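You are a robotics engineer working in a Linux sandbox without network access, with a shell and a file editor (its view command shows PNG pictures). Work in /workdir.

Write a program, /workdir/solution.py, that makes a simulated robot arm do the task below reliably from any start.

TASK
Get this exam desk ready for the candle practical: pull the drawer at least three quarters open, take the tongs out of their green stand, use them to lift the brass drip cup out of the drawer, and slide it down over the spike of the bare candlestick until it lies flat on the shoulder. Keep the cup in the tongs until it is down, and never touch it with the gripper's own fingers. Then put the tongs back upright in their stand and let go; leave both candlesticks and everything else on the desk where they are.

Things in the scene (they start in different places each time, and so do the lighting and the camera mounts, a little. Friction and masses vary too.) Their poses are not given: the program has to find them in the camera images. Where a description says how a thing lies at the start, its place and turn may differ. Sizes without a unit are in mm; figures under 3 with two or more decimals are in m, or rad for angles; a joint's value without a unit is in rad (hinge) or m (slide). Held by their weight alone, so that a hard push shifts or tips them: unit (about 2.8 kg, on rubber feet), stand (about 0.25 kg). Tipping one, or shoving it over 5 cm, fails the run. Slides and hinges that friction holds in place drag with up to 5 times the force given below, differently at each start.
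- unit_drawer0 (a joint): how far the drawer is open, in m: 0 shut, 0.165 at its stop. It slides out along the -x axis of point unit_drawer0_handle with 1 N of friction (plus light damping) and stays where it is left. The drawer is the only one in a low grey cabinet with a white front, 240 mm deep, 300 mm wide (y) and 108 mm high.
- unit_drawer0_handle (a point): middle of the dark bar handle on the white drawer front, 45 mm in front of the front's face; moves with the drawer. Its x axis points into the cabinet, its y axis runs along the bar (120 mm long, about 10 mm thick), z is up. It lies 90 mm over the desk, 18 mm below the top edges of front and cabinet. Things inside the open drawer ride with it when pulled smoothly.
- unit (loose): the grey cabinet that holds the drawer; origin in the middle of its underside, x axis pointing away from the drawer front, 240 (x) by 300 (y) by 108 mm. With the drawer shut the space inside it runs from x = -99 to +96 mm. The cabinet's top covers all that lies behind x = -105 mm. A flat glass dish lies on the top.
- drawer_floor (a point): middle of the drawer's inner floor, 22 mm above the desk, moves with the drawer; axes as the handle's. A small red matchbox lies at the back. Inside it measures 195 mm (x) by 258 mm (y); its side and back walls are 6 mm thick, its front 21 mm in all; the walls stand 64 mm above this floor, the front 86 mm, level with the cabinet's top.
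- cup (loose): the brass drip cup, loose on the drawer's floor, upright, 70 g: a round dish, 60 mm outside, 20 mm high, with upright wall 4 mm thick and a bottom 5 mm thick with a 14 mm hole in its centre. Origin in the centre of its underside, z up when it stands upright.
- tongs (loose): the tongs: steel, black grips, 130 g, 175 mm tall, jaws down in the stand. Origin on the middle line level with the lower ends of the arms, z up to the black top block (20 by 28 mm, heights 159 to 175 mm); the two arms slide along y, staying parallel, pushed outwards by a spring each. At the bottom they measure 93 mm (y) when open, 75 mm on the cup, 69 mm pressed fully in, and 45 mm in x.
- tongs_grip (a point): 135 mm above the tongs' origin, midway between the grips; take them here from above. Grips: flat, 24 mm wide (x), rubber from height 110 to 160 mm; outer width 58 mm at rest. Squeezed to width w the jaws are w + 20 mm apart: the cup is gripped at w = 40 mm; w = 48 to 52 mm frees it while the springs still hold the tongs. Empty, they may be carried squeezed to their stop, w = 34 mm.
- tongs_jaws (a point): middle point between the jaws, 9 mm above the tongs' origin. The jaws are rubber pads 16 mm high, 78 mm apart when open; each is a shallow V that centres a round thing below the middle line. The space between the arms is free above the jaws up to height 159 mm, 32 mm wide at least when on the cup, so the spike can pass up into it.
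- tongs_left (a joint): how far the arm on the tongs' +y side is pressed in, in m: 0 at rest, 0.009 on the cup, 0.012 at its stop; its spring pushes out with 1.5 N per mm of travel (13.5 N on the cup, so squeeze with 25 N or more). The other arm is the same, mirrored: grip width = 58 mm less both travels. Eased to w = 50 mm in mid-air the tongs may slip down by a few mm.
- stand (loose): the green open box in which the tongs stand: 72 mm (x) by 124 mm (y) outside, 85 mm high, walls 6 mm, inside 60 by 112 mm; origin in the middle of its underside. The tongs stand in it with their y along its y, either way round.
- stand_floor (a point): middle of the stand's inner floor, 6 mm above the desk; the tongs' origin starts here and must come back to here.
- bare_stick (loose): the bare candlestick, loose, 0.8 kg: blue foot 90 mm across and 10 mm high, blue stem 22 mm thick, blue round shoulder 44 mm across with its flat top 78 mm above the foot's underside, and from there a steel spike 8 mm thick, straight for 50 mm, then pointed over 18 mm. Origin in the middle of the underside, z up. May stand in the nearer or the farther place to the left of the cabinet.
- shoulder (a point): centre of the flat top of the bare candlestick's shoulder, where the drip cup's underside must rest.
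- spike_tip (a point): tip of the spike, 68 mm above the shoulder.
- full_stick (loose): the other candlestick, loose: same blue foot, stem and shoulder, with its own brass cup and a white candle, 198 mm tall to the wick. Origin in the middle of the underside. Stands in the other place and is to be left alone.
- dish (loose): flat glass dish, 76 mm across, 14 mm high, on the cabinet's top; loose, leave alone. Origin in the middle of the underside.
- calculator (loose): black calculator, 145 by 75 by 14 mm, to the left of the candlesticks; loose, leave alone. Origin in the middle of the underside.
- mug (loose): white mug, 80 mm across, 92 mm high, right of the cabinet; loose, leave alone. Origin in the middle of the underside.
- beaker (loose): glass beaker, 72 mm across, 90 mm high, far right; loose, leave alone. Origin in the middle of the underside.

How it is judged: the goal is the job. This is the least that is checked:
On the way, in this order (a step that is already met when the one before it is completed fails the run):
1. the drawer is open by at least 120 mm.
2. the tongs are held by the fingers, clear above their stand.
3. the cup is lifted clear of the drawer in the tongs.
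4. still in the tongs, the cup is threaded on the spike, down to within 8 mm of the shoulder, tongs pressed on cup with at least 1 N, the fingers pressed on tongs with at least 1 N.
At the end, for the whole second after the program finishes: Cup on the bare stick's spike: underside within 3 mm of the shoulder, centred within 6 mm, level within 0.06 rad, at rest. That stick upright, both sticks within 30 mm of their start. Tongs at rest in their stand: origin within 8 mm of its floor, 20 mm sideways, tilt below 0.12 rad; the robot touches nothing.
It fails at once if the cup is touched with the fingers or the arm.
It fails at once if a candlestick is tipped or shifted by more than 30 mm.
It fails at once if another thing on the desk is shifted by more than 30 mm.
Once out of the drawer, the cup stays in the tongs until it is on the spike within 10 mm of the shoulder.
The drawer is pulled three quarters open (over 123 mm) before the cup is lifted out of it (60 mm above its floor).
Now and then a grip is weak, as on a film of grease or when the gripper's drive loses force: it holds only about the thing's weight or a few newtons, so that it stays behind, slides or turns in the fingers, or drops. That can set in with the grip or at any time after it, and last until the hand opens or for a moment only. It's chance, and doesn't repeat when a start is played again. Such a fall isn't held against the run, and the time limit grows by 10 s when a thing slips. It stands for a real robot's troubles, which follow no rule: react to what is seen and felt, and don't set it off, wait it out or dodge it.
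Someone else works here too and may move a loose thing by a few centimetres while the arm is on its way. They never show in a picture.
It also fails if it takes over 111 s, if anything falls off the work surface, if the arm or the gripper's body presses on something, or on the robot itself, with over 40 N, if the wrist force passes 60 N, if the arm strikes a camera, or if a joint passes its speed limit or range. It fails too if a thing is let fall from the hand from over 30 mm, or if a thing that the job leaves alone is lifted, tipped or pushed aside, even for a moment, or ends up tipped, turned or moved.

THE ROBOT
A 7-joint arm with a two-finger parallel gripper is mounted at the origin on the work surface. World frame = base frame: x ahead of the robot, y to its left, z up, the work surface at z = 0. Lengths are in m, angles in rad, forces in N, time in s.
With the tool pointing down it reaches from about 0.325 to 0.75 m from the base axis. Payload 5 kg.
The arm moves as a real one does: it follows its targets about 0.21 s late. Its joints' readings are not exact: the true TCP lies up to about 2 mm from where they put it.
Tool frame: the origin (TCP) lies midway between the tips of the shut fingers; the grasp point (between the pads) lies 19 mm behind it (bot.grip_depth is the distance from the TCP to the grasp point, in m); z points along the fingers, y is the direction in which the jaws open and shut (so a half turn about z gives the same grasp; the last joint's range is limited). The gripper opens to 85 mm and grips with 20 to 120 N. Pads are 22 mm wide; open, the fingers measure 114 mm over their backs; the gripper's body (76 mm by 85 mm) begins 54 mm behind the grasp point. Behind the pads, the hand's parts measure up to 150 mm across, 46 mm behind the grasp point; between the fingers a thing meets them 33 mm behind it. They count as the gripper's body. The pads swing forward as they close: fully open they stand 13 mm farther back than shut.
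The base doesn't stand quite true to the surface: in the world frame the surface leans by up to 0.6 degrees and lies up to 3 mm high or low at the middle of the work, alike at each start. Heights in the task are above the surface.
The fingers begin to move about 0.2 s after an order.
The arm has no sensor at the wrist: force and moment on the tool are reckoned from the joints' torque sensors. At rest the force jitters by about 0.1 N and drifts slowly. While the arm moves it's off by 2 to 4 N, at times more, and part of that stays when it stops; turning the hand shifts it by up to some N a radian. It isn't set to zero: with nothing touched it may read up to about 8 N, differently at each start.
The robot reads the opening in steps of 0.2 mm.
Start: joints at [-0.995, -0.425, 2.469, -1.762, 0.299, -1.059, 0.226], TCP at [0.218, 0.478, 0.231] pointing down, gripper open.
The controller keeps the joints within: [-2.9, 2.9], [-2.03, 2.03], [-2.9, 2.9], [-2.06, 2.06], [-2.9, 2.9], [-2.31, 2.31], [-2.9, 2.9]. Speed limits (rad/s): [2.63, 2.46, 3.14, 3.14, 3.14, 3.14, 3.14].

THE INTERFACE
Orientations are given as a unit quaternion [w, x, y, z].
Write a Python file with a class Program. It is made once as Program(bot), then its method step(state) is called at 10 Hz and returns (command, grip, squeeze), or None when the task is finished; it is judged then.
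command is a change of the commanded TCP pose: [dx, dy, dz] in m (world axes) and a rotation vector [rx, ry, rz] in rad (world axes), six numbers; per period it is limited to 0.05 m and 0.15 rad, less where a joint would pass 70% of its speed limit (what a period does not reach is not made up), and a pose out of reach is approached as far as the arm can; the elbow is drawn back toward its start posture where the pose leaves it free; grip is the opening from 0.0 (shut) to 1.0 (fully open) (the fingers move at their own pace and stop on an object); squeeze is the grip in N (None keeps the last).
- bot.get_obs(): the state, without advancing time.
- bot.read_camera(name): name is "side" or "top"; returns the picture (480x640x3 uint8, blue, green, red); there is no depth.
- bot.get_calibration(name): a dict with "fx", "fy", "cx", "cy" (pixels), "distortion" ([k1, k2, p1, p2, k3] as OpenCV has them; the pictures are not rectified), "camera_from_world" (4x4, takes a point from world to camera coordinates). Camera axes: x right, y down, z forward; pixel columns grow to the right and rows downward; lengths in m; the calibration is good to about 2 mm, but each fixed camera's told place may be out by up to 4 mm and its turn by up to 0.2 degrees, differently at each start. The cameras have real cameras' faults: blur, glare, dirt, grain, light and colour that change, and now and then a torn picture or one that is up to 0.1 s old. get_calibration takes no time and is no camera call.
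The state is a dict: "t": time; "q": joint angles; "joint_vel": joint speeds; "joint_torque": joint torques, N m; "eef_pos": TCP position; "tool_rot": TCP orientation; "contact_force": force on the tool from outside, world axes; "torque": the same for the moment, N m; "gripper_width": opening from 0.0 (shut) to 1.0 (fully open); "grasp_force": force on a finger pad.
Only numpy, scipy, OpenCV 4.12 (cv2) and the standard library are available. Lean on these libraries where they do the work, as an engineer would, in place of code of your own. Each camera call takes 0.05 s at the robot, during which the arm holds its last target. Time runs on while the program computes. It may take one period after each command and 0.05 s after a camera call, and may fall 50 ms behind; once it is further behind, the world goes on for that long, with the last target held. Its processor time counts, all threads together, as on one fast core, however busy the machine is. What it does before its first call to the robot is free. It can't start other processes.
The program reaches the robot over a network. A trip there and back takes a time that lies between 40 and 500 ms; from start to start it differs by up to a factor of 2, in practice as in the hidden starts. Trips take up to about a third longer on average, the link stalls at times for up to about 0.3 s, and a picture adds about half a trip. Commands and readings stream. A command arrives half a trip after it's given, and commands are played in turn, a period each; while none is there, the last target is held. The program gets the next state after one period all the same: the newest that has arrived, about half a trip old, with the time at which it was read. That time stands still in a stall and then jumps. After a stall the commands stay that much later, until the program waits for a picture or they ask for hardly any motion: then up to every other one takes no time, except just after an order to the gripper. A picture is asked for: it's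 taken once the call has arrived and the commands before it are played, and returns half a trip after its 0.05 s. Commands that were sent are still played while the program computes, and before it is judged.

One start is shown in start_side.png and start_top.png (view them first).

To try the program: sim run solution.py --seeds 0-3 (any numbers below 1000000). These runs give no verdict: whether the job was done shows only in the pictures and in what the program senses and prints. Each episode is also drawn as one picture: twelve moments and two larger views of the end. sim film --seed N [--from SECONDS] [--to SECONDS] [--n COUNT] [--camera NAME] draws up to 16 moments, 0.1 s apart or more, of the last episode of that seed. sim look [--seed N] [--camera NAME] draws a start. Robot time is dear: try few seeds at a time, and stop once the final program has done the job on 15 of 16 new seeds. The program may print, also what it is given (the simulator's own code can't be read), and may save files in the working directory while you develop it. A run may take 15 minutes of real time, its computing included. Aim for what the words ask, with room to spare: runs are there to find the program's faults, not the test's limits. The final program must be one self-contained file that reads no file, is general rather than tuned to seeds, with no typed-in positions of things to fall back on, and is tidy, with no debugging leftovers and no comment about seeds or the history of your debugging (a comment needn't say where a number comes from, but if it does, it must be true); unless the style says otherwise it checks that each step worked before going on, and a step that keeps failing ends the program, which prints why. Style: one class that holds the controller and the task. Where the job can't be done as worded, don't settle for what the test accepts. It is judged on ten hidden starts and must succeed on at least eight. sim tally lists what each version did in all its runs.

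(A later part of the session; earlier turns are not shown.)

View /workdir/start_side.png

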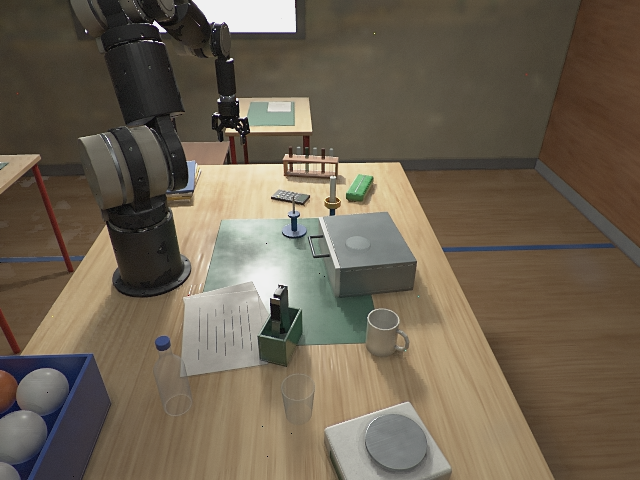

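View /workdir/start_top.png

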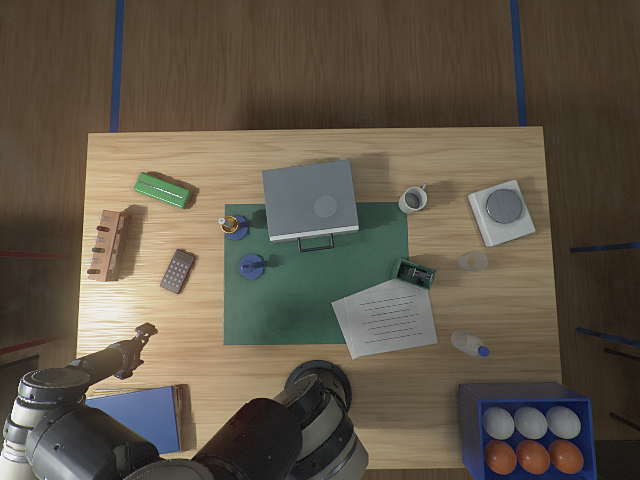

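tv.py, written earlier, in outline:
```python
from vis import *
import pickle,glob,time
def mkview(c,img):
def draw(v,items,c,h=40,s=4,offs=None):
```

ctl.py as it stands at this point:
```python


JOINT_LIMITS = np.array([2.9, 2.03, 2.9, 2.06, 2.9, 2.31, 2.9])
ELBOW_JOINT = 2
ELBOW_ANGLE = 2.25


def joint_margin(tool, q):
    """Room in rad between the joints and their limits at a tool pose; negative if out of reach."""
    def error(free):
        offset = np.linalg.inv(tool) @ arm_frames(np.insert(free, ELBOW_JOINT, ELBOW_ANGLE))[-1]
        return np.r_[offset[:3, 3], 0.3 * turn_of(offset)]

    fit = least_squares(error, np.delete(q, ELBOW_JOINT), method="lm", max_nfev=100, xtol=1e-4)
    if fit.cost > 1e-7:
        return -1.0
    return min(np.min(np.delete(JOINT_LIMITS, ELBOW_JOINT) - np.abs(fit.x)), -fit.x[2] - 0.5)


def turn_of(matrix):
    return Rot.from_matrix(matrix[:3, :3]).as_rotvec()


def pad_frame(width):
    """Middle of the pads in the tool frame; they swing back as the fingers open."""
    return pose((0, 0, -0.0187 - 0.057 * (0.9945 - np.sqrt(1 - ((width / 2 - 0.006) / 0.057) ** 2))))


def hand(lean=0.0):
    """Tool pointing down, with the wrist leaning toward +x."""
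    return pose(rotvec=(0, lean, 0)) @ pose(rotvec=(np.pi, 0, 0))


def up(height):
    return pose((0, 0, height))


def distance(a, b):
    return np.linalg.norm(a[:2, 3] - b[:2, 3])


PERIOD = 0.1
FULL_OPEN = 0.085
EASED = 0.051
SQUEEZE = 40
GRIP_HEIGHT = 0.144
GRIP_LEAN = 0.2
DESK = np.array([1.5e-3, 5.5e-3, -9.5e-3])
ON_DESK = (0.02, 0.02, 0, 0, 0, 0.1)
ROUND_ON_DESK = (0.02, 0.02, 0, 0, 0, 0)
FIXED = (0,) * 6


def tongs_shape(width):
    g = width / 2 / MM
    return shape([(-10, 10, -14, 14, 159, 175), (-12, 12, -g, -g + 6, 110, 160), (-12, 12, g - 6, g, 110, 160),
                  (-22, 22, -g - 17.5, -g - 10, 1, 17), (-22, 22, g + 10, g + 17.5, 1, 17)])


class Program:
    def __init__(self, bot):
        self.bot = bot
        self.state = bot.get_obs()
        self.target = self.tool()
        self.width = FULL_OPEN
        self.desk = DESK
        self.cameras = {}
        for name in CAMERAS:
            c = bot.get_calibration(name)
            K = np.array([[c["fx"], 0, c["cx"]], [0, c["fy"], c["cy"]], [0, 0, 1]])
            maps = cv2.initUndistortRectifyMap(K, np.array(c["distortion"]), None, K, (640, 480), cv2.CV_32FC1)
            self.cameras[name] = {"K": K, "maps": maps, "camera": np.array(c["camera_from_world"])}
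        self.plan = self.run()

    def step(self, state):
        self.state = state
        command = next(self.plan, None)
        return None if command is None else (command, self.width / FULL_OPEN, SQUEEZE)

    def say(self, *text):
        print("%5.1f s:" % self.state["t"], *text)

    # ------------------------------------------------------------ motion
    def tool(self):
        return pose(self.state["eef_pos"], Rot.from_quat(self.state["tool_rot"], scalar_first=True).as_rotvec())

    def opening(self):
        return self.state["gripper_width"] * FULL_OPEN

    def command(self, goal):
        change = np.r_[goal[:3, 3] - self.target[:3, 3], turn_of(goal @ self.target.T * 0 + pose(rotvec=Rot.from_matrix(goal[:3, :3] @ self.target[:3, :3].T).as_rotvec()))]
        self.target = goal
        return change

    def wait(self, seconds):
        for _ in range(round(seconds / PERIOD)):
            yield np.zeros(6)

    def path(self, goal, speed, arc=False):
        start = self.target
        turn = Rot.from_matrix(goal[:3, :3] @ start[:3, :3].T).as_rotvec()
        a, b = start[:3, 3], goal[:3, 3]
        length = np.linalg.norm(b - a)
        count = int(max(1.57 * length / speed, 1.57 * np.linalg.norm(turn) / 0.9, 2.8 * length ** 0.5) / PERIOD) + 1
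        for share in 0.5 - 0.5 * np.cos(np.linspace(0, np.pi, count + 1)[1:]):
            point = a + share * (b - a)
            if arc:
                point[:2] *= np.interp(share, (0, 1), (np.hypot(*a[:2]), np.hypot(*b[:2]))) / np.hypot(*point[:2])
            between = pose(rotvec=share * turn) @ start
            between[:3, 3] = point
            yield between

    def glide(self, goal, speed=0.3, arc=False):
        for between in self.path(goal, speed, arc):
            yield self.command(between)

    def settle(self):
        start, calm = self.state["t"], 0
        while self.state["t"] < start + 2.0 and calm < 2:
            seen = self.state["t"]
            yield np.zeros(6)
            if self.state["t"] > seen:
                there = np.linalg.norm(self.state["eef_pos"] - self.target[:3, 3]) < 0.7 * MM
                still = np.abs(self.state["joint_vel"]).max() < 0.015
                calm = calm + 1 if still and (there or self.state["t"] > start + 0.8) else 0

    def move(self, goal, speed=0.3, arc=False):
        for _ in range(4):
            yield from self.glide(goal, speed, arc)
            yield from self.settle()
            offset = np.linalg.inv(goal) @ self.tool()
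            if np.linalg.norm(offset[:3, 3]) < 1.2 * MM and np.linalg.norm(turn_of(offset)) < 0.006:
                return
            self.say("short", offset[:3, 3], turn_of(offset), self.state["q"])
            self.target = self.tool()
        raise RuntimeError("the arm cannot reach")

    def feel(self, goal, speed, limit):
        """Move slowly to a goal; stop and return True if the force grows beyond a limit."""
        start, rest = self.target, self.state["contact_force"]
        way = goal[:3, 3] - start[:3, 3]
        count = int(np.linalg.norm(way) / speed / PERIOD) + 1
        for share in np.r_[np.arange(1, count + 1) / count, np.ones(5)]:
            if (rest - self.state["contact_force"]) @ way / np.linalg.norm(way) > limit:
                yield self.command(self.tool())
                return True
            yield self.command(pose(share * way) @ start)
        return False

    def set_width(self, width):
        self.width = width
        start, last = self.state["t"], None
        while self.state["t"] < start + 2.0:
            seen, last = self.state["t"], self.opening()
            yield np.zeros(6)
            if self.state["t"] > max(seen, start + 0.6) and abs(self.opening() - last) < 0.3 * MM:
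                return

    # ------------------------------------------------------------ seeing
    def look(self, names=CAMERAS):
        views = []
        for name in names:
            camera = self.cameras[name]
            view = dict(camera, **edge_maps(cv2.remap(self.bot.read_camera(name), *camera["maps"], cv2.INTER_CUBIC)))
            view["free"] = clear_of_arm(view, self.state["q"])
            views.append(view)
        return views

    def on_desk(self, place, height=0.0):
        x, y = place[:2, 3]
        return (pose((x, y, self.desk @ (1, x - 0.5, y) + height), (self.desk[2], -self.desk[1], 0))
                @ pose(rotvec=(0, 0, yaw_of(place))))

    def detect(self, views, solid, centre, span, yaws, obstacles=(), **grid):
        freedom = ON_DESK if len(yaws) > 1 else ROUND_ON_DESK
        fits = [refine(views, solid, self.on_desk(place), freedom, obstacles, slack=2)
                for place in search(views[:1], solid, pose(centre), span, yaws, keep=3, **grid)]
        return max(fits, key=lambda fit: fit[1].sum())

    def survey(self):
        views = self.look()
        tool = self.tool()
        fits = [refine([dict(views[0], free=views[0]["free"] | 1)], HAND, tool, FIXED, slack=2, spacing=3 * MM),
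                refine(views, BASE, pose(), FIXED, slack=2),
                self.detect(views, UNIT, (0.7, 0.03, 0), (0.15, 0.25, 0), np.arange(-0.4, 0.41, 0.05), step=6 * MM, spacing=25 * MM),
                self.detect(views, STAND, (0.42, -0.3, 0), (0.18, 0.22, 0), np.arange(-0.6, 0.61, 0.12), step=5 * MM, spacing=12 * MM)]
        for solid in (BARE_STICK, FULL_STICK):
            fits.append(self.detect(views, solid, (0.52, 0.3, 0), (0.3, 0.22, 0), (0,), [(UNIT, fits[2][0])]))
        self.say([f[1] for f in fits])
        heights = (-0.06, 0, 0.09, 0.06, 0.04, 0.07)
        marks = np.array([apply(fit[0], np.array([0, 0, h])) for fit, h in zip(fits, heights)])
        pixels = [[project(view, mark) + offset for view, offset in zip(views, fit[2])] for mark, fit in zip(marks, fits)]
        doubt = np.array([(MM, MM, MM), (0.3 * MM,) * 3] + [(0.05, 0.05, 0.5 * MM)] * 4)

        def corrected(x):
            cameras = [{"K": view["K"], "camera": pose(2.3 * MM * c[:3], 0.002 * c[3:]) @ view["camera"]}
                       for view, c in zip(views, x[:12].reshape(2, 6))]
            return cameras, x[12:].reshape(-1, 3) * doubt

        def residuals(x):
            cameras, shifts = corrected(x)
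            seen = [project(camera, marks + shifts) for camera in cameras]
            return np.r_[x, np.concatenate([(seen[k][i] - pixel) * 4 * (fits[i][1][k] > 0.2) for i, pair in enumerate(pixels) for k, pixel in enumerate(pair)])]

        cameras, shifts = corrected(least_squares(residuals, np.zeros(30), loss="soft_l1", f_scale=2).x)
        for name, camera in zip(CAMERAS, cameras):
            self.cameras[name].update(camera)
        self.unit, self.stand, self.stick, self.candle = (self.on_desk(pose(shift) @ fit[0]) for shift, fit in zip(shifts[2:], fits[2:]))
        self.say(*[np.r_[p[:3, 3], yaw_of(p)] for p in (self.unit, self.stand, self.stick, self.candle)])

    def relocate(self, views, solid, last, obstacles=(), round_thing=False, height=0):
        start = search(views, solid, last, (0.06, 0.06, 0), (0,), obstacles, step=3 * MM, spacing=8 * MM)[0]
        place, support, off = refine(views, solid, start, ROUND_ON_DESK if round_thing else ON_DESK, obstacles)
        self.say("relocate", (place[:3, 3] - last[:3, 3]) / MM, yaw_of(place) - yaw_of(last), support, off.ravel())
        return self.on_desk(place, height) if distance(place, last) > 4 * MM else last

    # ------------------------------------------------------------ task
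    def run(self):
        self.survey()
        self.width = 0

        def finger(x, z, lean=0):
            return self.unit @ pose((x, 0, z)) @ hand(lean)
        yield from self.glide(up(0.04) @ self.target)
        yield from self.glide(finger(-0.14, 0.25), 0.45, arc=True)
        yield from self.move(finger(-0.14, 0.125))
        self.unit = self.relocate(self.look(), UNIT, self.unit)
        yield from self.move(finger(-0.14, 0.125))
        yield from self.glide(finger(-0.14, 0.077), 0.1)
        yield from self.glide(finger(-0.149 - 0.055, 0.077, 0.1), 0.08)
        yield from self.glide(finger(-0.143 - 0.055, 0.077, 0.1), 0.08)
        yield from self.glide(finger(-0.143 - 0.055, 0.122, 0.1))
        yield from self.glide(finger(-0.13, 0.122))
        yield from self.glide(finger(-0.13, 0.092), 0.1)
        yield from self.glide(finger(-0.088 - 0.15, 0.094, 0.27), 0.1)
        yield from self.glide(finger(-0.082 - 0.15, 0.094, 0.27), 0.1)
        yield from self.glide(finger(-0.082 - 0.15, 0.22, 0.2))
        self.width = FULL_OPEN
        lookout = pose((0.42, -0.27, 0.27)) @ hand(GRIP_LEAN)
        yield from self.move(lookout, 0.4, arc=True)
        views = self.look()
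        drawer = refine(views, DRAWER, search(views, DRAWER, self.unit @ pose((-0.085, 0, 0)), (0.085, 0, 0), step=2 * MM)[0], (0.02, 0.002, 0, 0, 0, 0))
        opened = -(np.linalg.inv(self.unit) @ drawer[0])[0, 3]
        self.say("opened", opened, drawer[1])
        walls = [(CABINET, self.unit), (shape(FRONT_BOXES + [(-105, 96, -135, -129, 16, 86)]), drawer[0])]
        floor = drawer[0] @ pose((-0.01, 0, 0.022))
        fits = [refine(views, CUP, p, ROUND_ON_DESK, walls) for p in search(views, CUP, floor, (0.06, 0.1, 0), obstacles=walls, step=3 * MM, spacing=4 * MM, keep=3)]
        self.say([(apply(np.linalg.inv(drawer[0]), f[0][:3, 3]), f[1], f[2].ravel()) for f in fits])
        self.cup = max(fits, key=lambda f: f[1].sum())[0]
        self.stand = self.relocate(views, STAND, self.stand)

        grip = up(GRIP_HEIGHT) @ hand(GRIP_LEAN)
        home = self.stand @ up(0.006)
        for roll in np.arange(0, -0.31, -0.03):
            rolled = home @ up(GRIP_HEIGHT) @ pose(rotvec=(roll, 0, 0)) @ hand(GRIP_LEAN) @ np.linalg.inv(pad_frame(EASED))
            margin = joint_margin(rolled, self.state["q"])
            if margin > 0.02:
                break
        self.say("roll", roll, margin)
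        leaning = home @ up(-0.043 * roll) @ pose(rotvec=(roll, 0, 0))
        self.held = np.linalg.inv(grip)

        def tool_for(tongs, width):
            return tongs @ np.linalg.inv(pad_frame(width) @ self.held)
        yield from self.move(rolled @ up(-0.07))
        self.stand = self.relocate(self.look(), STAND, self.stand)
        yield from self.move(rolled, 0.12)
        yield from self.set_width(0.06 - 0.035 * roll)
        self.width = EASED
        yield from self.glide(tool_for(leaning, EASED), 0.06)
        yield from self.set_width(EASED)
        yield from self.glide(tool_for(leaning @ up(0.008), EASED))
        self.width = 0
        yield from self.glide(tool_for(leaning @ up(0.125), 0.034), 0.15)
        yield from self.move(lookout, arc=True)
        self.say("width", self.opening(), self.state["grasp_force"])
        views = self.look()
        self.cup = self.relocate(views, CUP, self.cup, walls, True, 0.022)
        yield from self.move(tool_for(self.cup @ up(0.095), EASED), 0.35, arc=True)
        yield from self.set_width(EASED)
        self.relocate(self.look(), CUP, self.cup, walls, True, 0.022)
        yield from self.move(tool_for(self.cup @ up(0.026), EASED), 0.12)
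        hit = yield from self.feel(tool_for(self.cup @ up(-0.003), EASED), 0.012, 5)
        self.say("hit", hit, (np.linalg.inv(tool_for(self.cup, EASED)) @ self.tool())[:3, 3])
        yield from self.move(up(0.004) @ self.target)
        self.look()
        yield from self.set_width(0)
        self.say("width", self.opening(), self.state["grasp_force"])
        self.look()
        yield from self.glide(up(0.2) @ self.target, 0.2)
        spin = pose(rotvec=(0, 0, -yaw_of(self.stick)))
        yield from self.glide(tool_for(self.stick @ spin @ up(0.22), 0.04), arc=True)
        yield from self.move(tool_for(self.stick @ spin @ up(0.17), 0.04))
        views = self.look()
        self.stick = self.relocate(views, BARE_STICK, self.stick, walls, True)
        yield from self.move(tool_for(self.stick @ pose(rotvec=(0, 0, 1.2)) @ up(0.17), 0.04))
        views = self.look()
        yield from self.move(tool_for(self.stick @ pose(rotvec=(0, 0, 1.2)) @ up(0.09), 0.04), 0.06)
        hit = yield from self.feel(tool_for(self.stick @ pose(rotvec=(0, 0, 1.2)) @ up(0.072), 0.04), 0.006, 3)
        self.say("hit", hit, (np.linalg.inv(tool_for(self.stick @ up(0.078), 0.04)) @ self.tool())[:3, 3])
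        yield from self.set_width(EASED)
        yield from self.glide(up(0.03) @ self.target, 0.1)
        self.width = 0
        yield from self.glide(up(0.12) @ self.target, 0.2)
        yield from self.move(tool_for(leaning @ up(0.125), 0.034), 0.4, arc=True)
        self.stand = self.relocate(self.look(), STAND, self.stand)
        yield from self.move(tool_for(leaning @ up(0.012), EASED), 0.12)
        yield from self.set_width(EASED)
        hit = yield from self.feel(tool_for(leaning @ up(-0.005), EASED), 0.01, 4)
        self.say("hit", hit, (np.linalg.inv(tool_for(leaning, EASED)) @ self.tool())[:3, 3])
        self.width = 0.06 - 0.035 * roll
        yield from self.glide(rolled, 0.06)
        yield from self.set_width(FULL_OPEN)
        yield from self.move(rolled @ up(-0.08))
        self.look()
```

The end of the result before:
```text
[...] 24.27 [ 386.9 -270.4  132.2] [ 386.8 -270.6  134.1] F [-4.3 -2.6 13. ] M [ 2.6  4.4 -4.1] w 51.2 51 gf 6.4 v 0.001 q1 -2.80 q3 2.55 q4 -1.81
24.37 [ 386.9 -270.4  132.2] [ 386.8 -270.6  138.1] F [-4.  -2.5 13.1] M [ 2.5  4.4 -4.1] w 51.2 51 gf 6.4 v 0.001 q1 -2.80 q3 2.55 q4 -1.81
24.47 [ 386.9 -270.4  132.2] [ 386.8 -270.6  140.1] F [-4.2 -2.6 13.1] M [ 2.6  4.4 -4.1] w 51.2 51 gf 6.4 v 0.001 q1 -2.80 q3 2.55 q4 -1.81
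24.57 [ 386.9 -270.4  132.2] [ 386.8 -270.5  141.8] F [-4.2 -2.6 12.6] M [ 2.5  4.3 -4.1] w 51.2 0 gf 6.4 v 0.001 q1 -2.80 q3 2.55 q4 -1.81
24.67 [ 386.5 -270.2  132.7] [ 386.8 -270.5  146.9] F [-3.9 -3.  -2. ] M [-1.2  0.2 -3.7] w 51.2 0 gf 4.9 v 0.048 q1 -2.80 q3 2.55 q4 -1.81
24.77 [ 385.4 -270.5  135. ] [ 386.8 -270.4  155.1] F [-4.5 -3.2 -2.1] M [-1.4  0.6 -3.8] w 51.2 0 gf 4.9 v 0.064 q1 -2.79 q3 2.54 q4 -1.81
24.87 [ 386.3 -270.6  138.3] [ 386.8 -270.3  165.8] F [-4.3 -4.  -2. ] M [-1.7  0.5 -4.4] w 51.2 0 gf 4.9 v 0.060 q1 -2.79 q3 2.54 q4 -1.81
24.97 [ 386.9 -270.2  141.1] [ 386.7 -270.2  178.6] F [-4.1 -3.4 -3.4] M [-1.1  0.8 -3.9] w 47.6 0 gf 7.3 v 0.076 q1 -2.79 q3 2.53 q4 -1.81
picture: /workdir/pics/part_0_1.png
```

```bash
cd /workdir; cat > t2.py <<'E'
from tv import *
ds=[pickle.load(open(f,'rb')) for f in sorted(glob.glob('d/g*'))]
A=pickle.load(open('A.pkl','rb'));ims=[]
for i in (0,3,4,5,8,9,12,13,14,7):
    d=ds[i];v=mkview(d['cal']['side'],d['img']['side'][0]);p,px,_=A[i][1][3]
    off=px[1]-project(v,p)
    X,Z=np.meshgrid(np.arange(-60,60,.333)*MM,np.arange(225,20,-.333)*MM)
    P=np.stack([p[0]+X,p[1]-.029+0*X,Z+.006],-1)
    im=cv2.remap(v['im'],(project(v,P)+off).astype('f4'),None,cv2.INTER_CUBIC);im=(255*(im/255)**.6).astype('u1')
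    for z in (110,160,175): im[int((225-z)*3),::6]=(0,0,255)
    ims.append(im)
cv2.imwrite('v.png',np.vstack([np.hstack(ims[:5]),np.hstack(ims[5:])]))
E
python3 t2.py
```

View /workdir/v.png

View /workdir/pics/film_19_1.png

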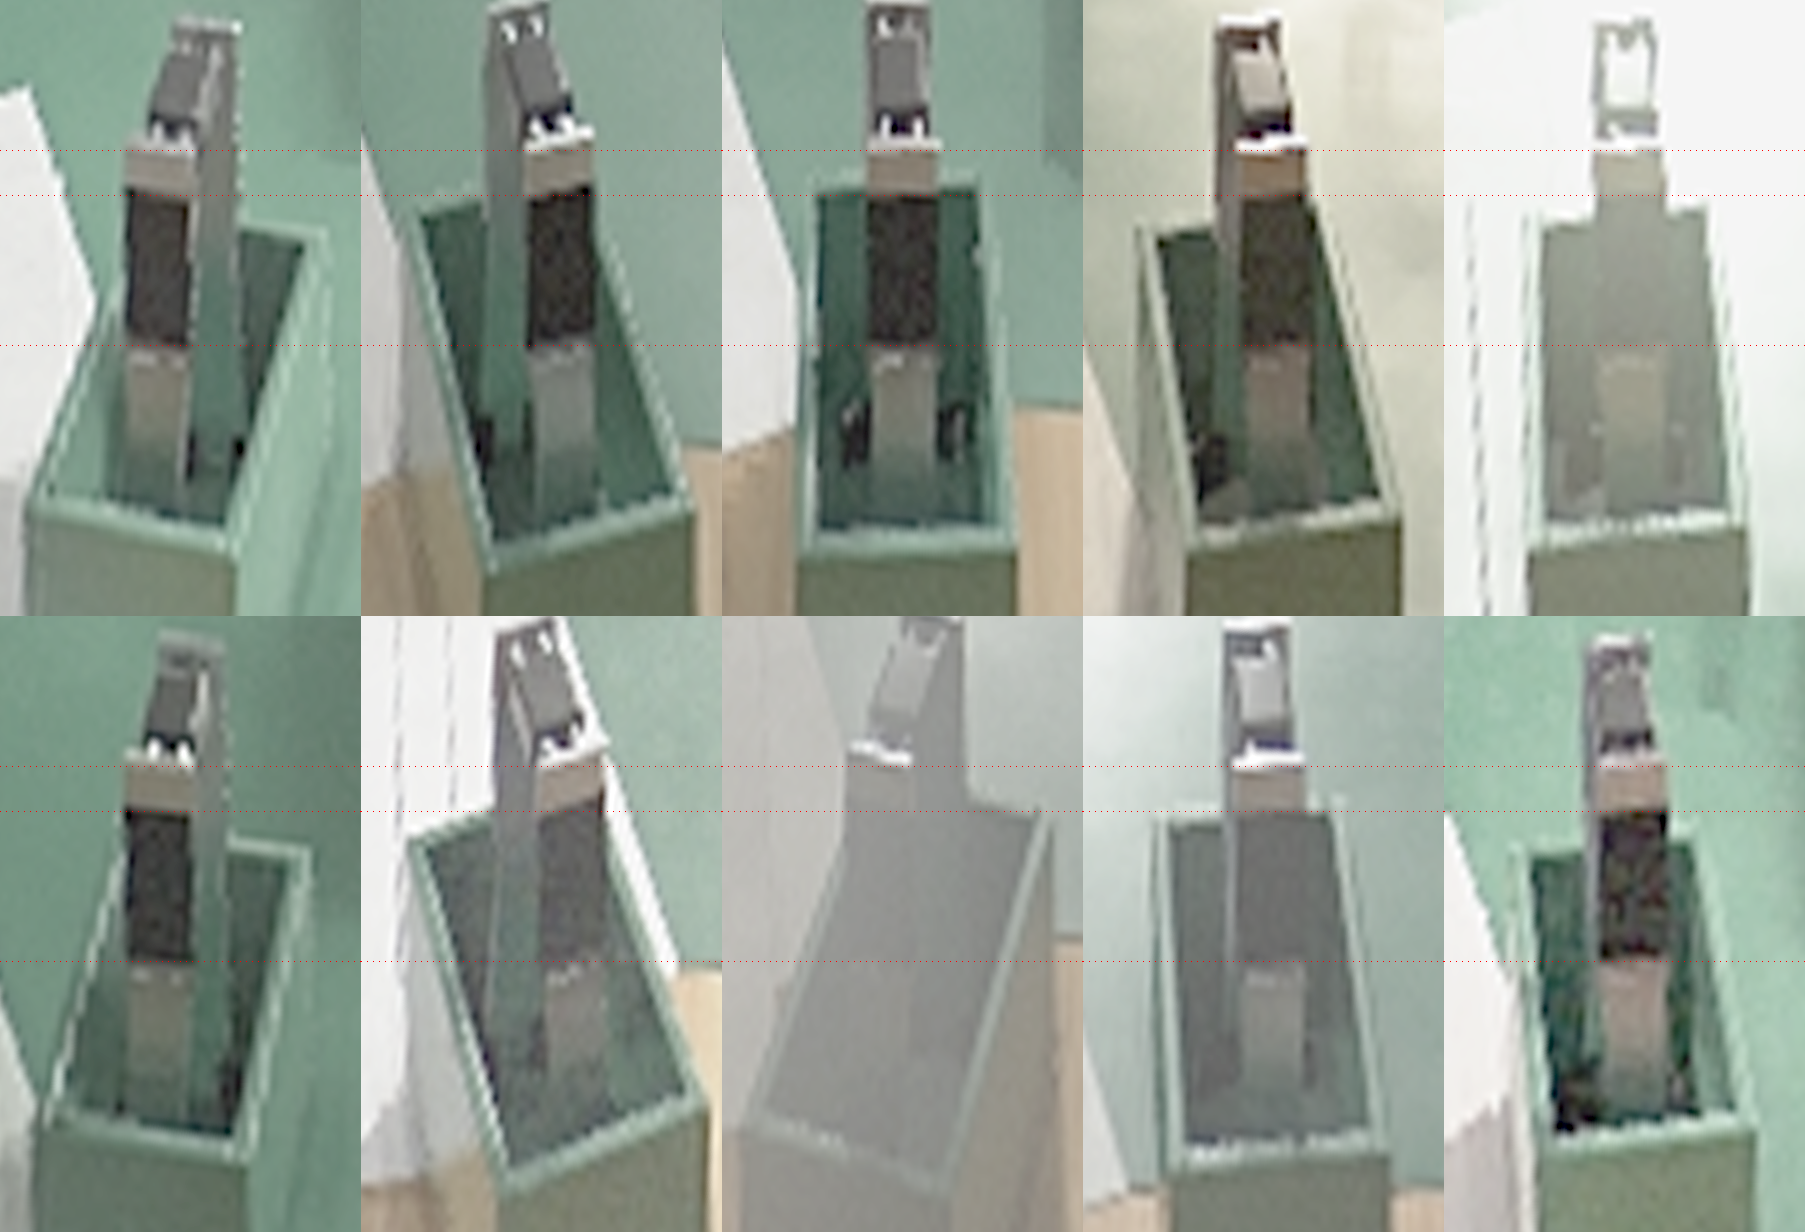

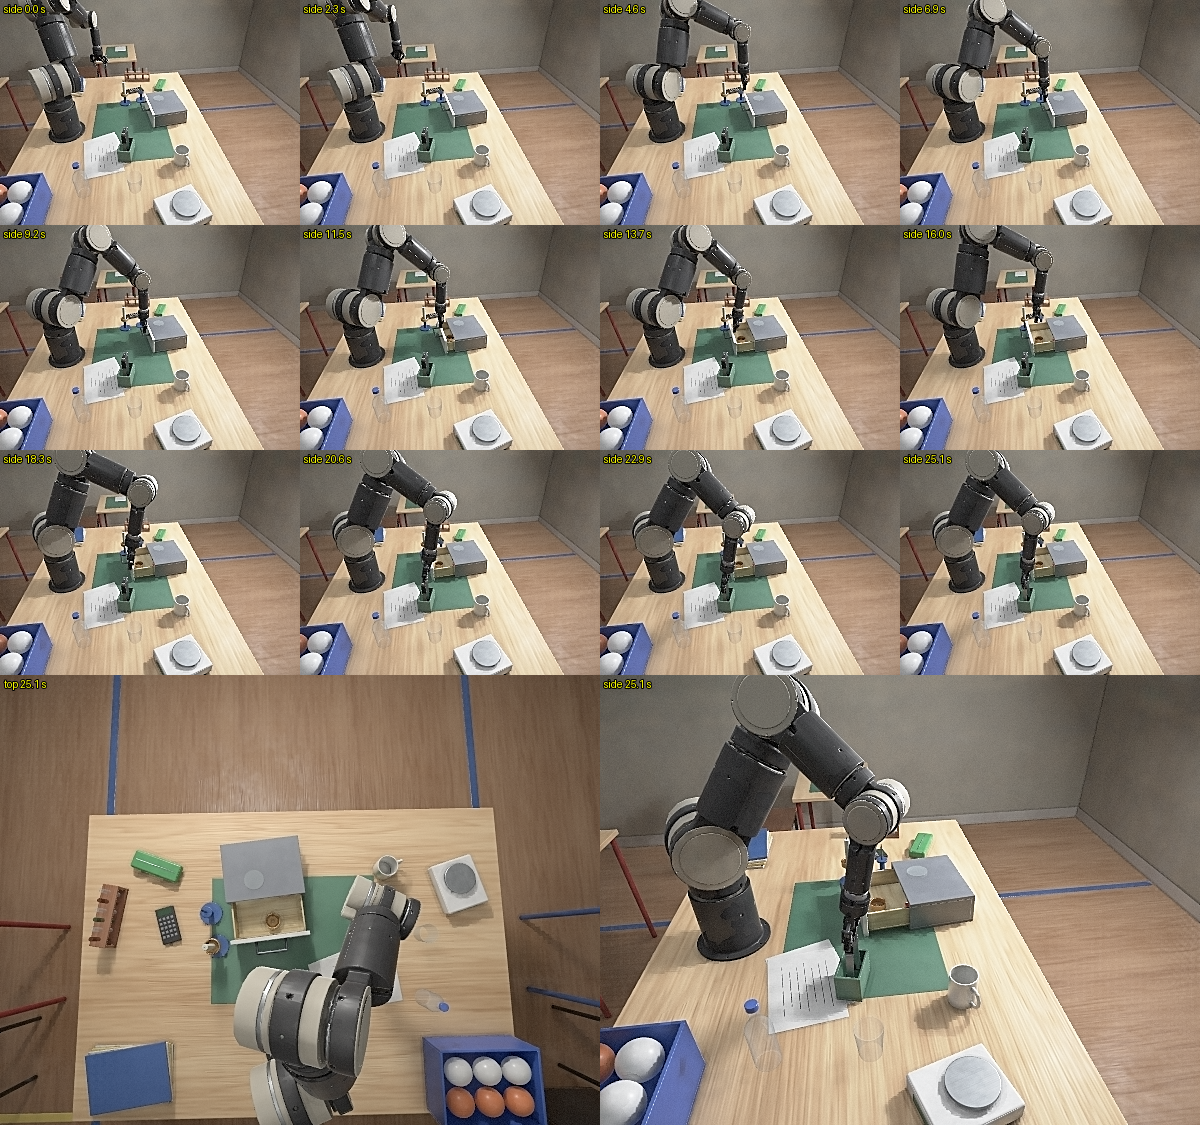

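```bash
cd /workdir; python3 - <<'E'
s=open('ctl.py').read()
s=s.replace("GRIP_HEIGHT = 0.144","GRIP_HEIGHT = 0.153").replace("SQUEEZE = 40","SQUEEZE = 30")
s=s.replace("finger(-0.13, 0.122)","finger(-0.141, 0.122)").replace("finger(-0.13, 0.092)","finger(-0.141, 0.094)").replace("-0.088 - 0.15","-0.095 - 0.15").replace("-0.082 - 0.15","-0.089 - 0.15")
s=s.replace('''            seen = self.state["t"]
            yield np.zeros(6)
            if self.state["t"] > seen:
                there = np.linalg.norm(self.state["eef_pos"] - self.target[:3, 3]) < 0.7 * MM
                still = np.abs(self.state["joint_vel"]).max() < 0.015
                calm = calm + 1 if still and (there or self.state["t"] > start + 0.8) else 0
''','''            before = self.state
            yield np.zeros(6)
            if self.state["t"] > before["t"]:
                there = np.linalg.norm(self.state["eef_pos"] - self.target[:3, 3]) < 1.5 * MM
                still = np.linalg.norm(self.state["eef_pos"] - before["eef_pos"]) < 0.6 * MM
                calm = calm + 1 if still and (there or self.state["t"] > start + 1.0) else 0
''').replace("< 1.2 * MM and np.linalg.norm(turn_of(offset)) < 0.006","< 2 * MM and np.linalg.norm(turn_of(offset)) < 0.01")
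open('ctl.py','w').write(s)
E
cat vis.py ctl.py devtail.py > dev.py; time sim run dev.py --seeds 1
```

```text
seed 1: stopped at 22.63 s: the arm or the gripper's body pressed on something with over 40 N (gripper body on tongs_left_c0) (22.63 s, 0.39 s of it while the program computed)
  peaks (forces smoothed over 0.04 s; joint_speed as a share of its limit): {'wrist_N': 14.98, 'joint_speed': 0.35}
  printed:
    runs/7813.pkl
      0.0 s: [array([0.704]), array([0.72 , 0.481]), array([0.601, 0.611]), array([0.485, 0.468]), array([0.496, 0.344]), array([0.562, 0.441])]
      0.0 s: [0.676 0.114 0.001 0.108] [ 0.392 -0.273  0.003 -0.246] [ 0.525  0.334 -0.002  0.   ] [ 0.395  0.306 -0.002  0.   ]
      5.4 s: relocate [-0.127  0.889 -0.009] 0.0023402762004794686 [0.569 0.598] [0.156 0.133 0.037 0.329]
     16.0 s: opened 0.1485557430556751 [0.571 0.349]
     16.0 s: [(array([-0.049, -0.015,  0.022]), array([0.378, 0.309]), array([ 0.054, -0.023, -0.028, -0.059])), (array([-0.035, -0.101,  0.022]), array([0.173, 0.   ]), array([0.002, 0.001, 0.   , 0.   ])), (array([ 0.021, -0.098,  0.022]), array([0.057, 0.321]), array([ 0.182, -0.004, -0.026, -0.277]))]
     16.0 s: relocate [ 0.446 -0.108  0.003] -0.0006512607762984013 [0.    0.469] [ 0.     0.    -0.023 -0.033]
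     16.0 s: roll 0.0 0.21221653185332556
     18.0 s: relocate [ 0.455 -0.163  0.004] -1.974761828696381e-05 [0.    0.474] [ 0.     0.    -0.028 -0.04 ]
seed 1 drawn, picture: /workdir/pics/film_20_1.png
1 run

real	0m36.844s
user	0m0.034s
sys	0m0.004s
```

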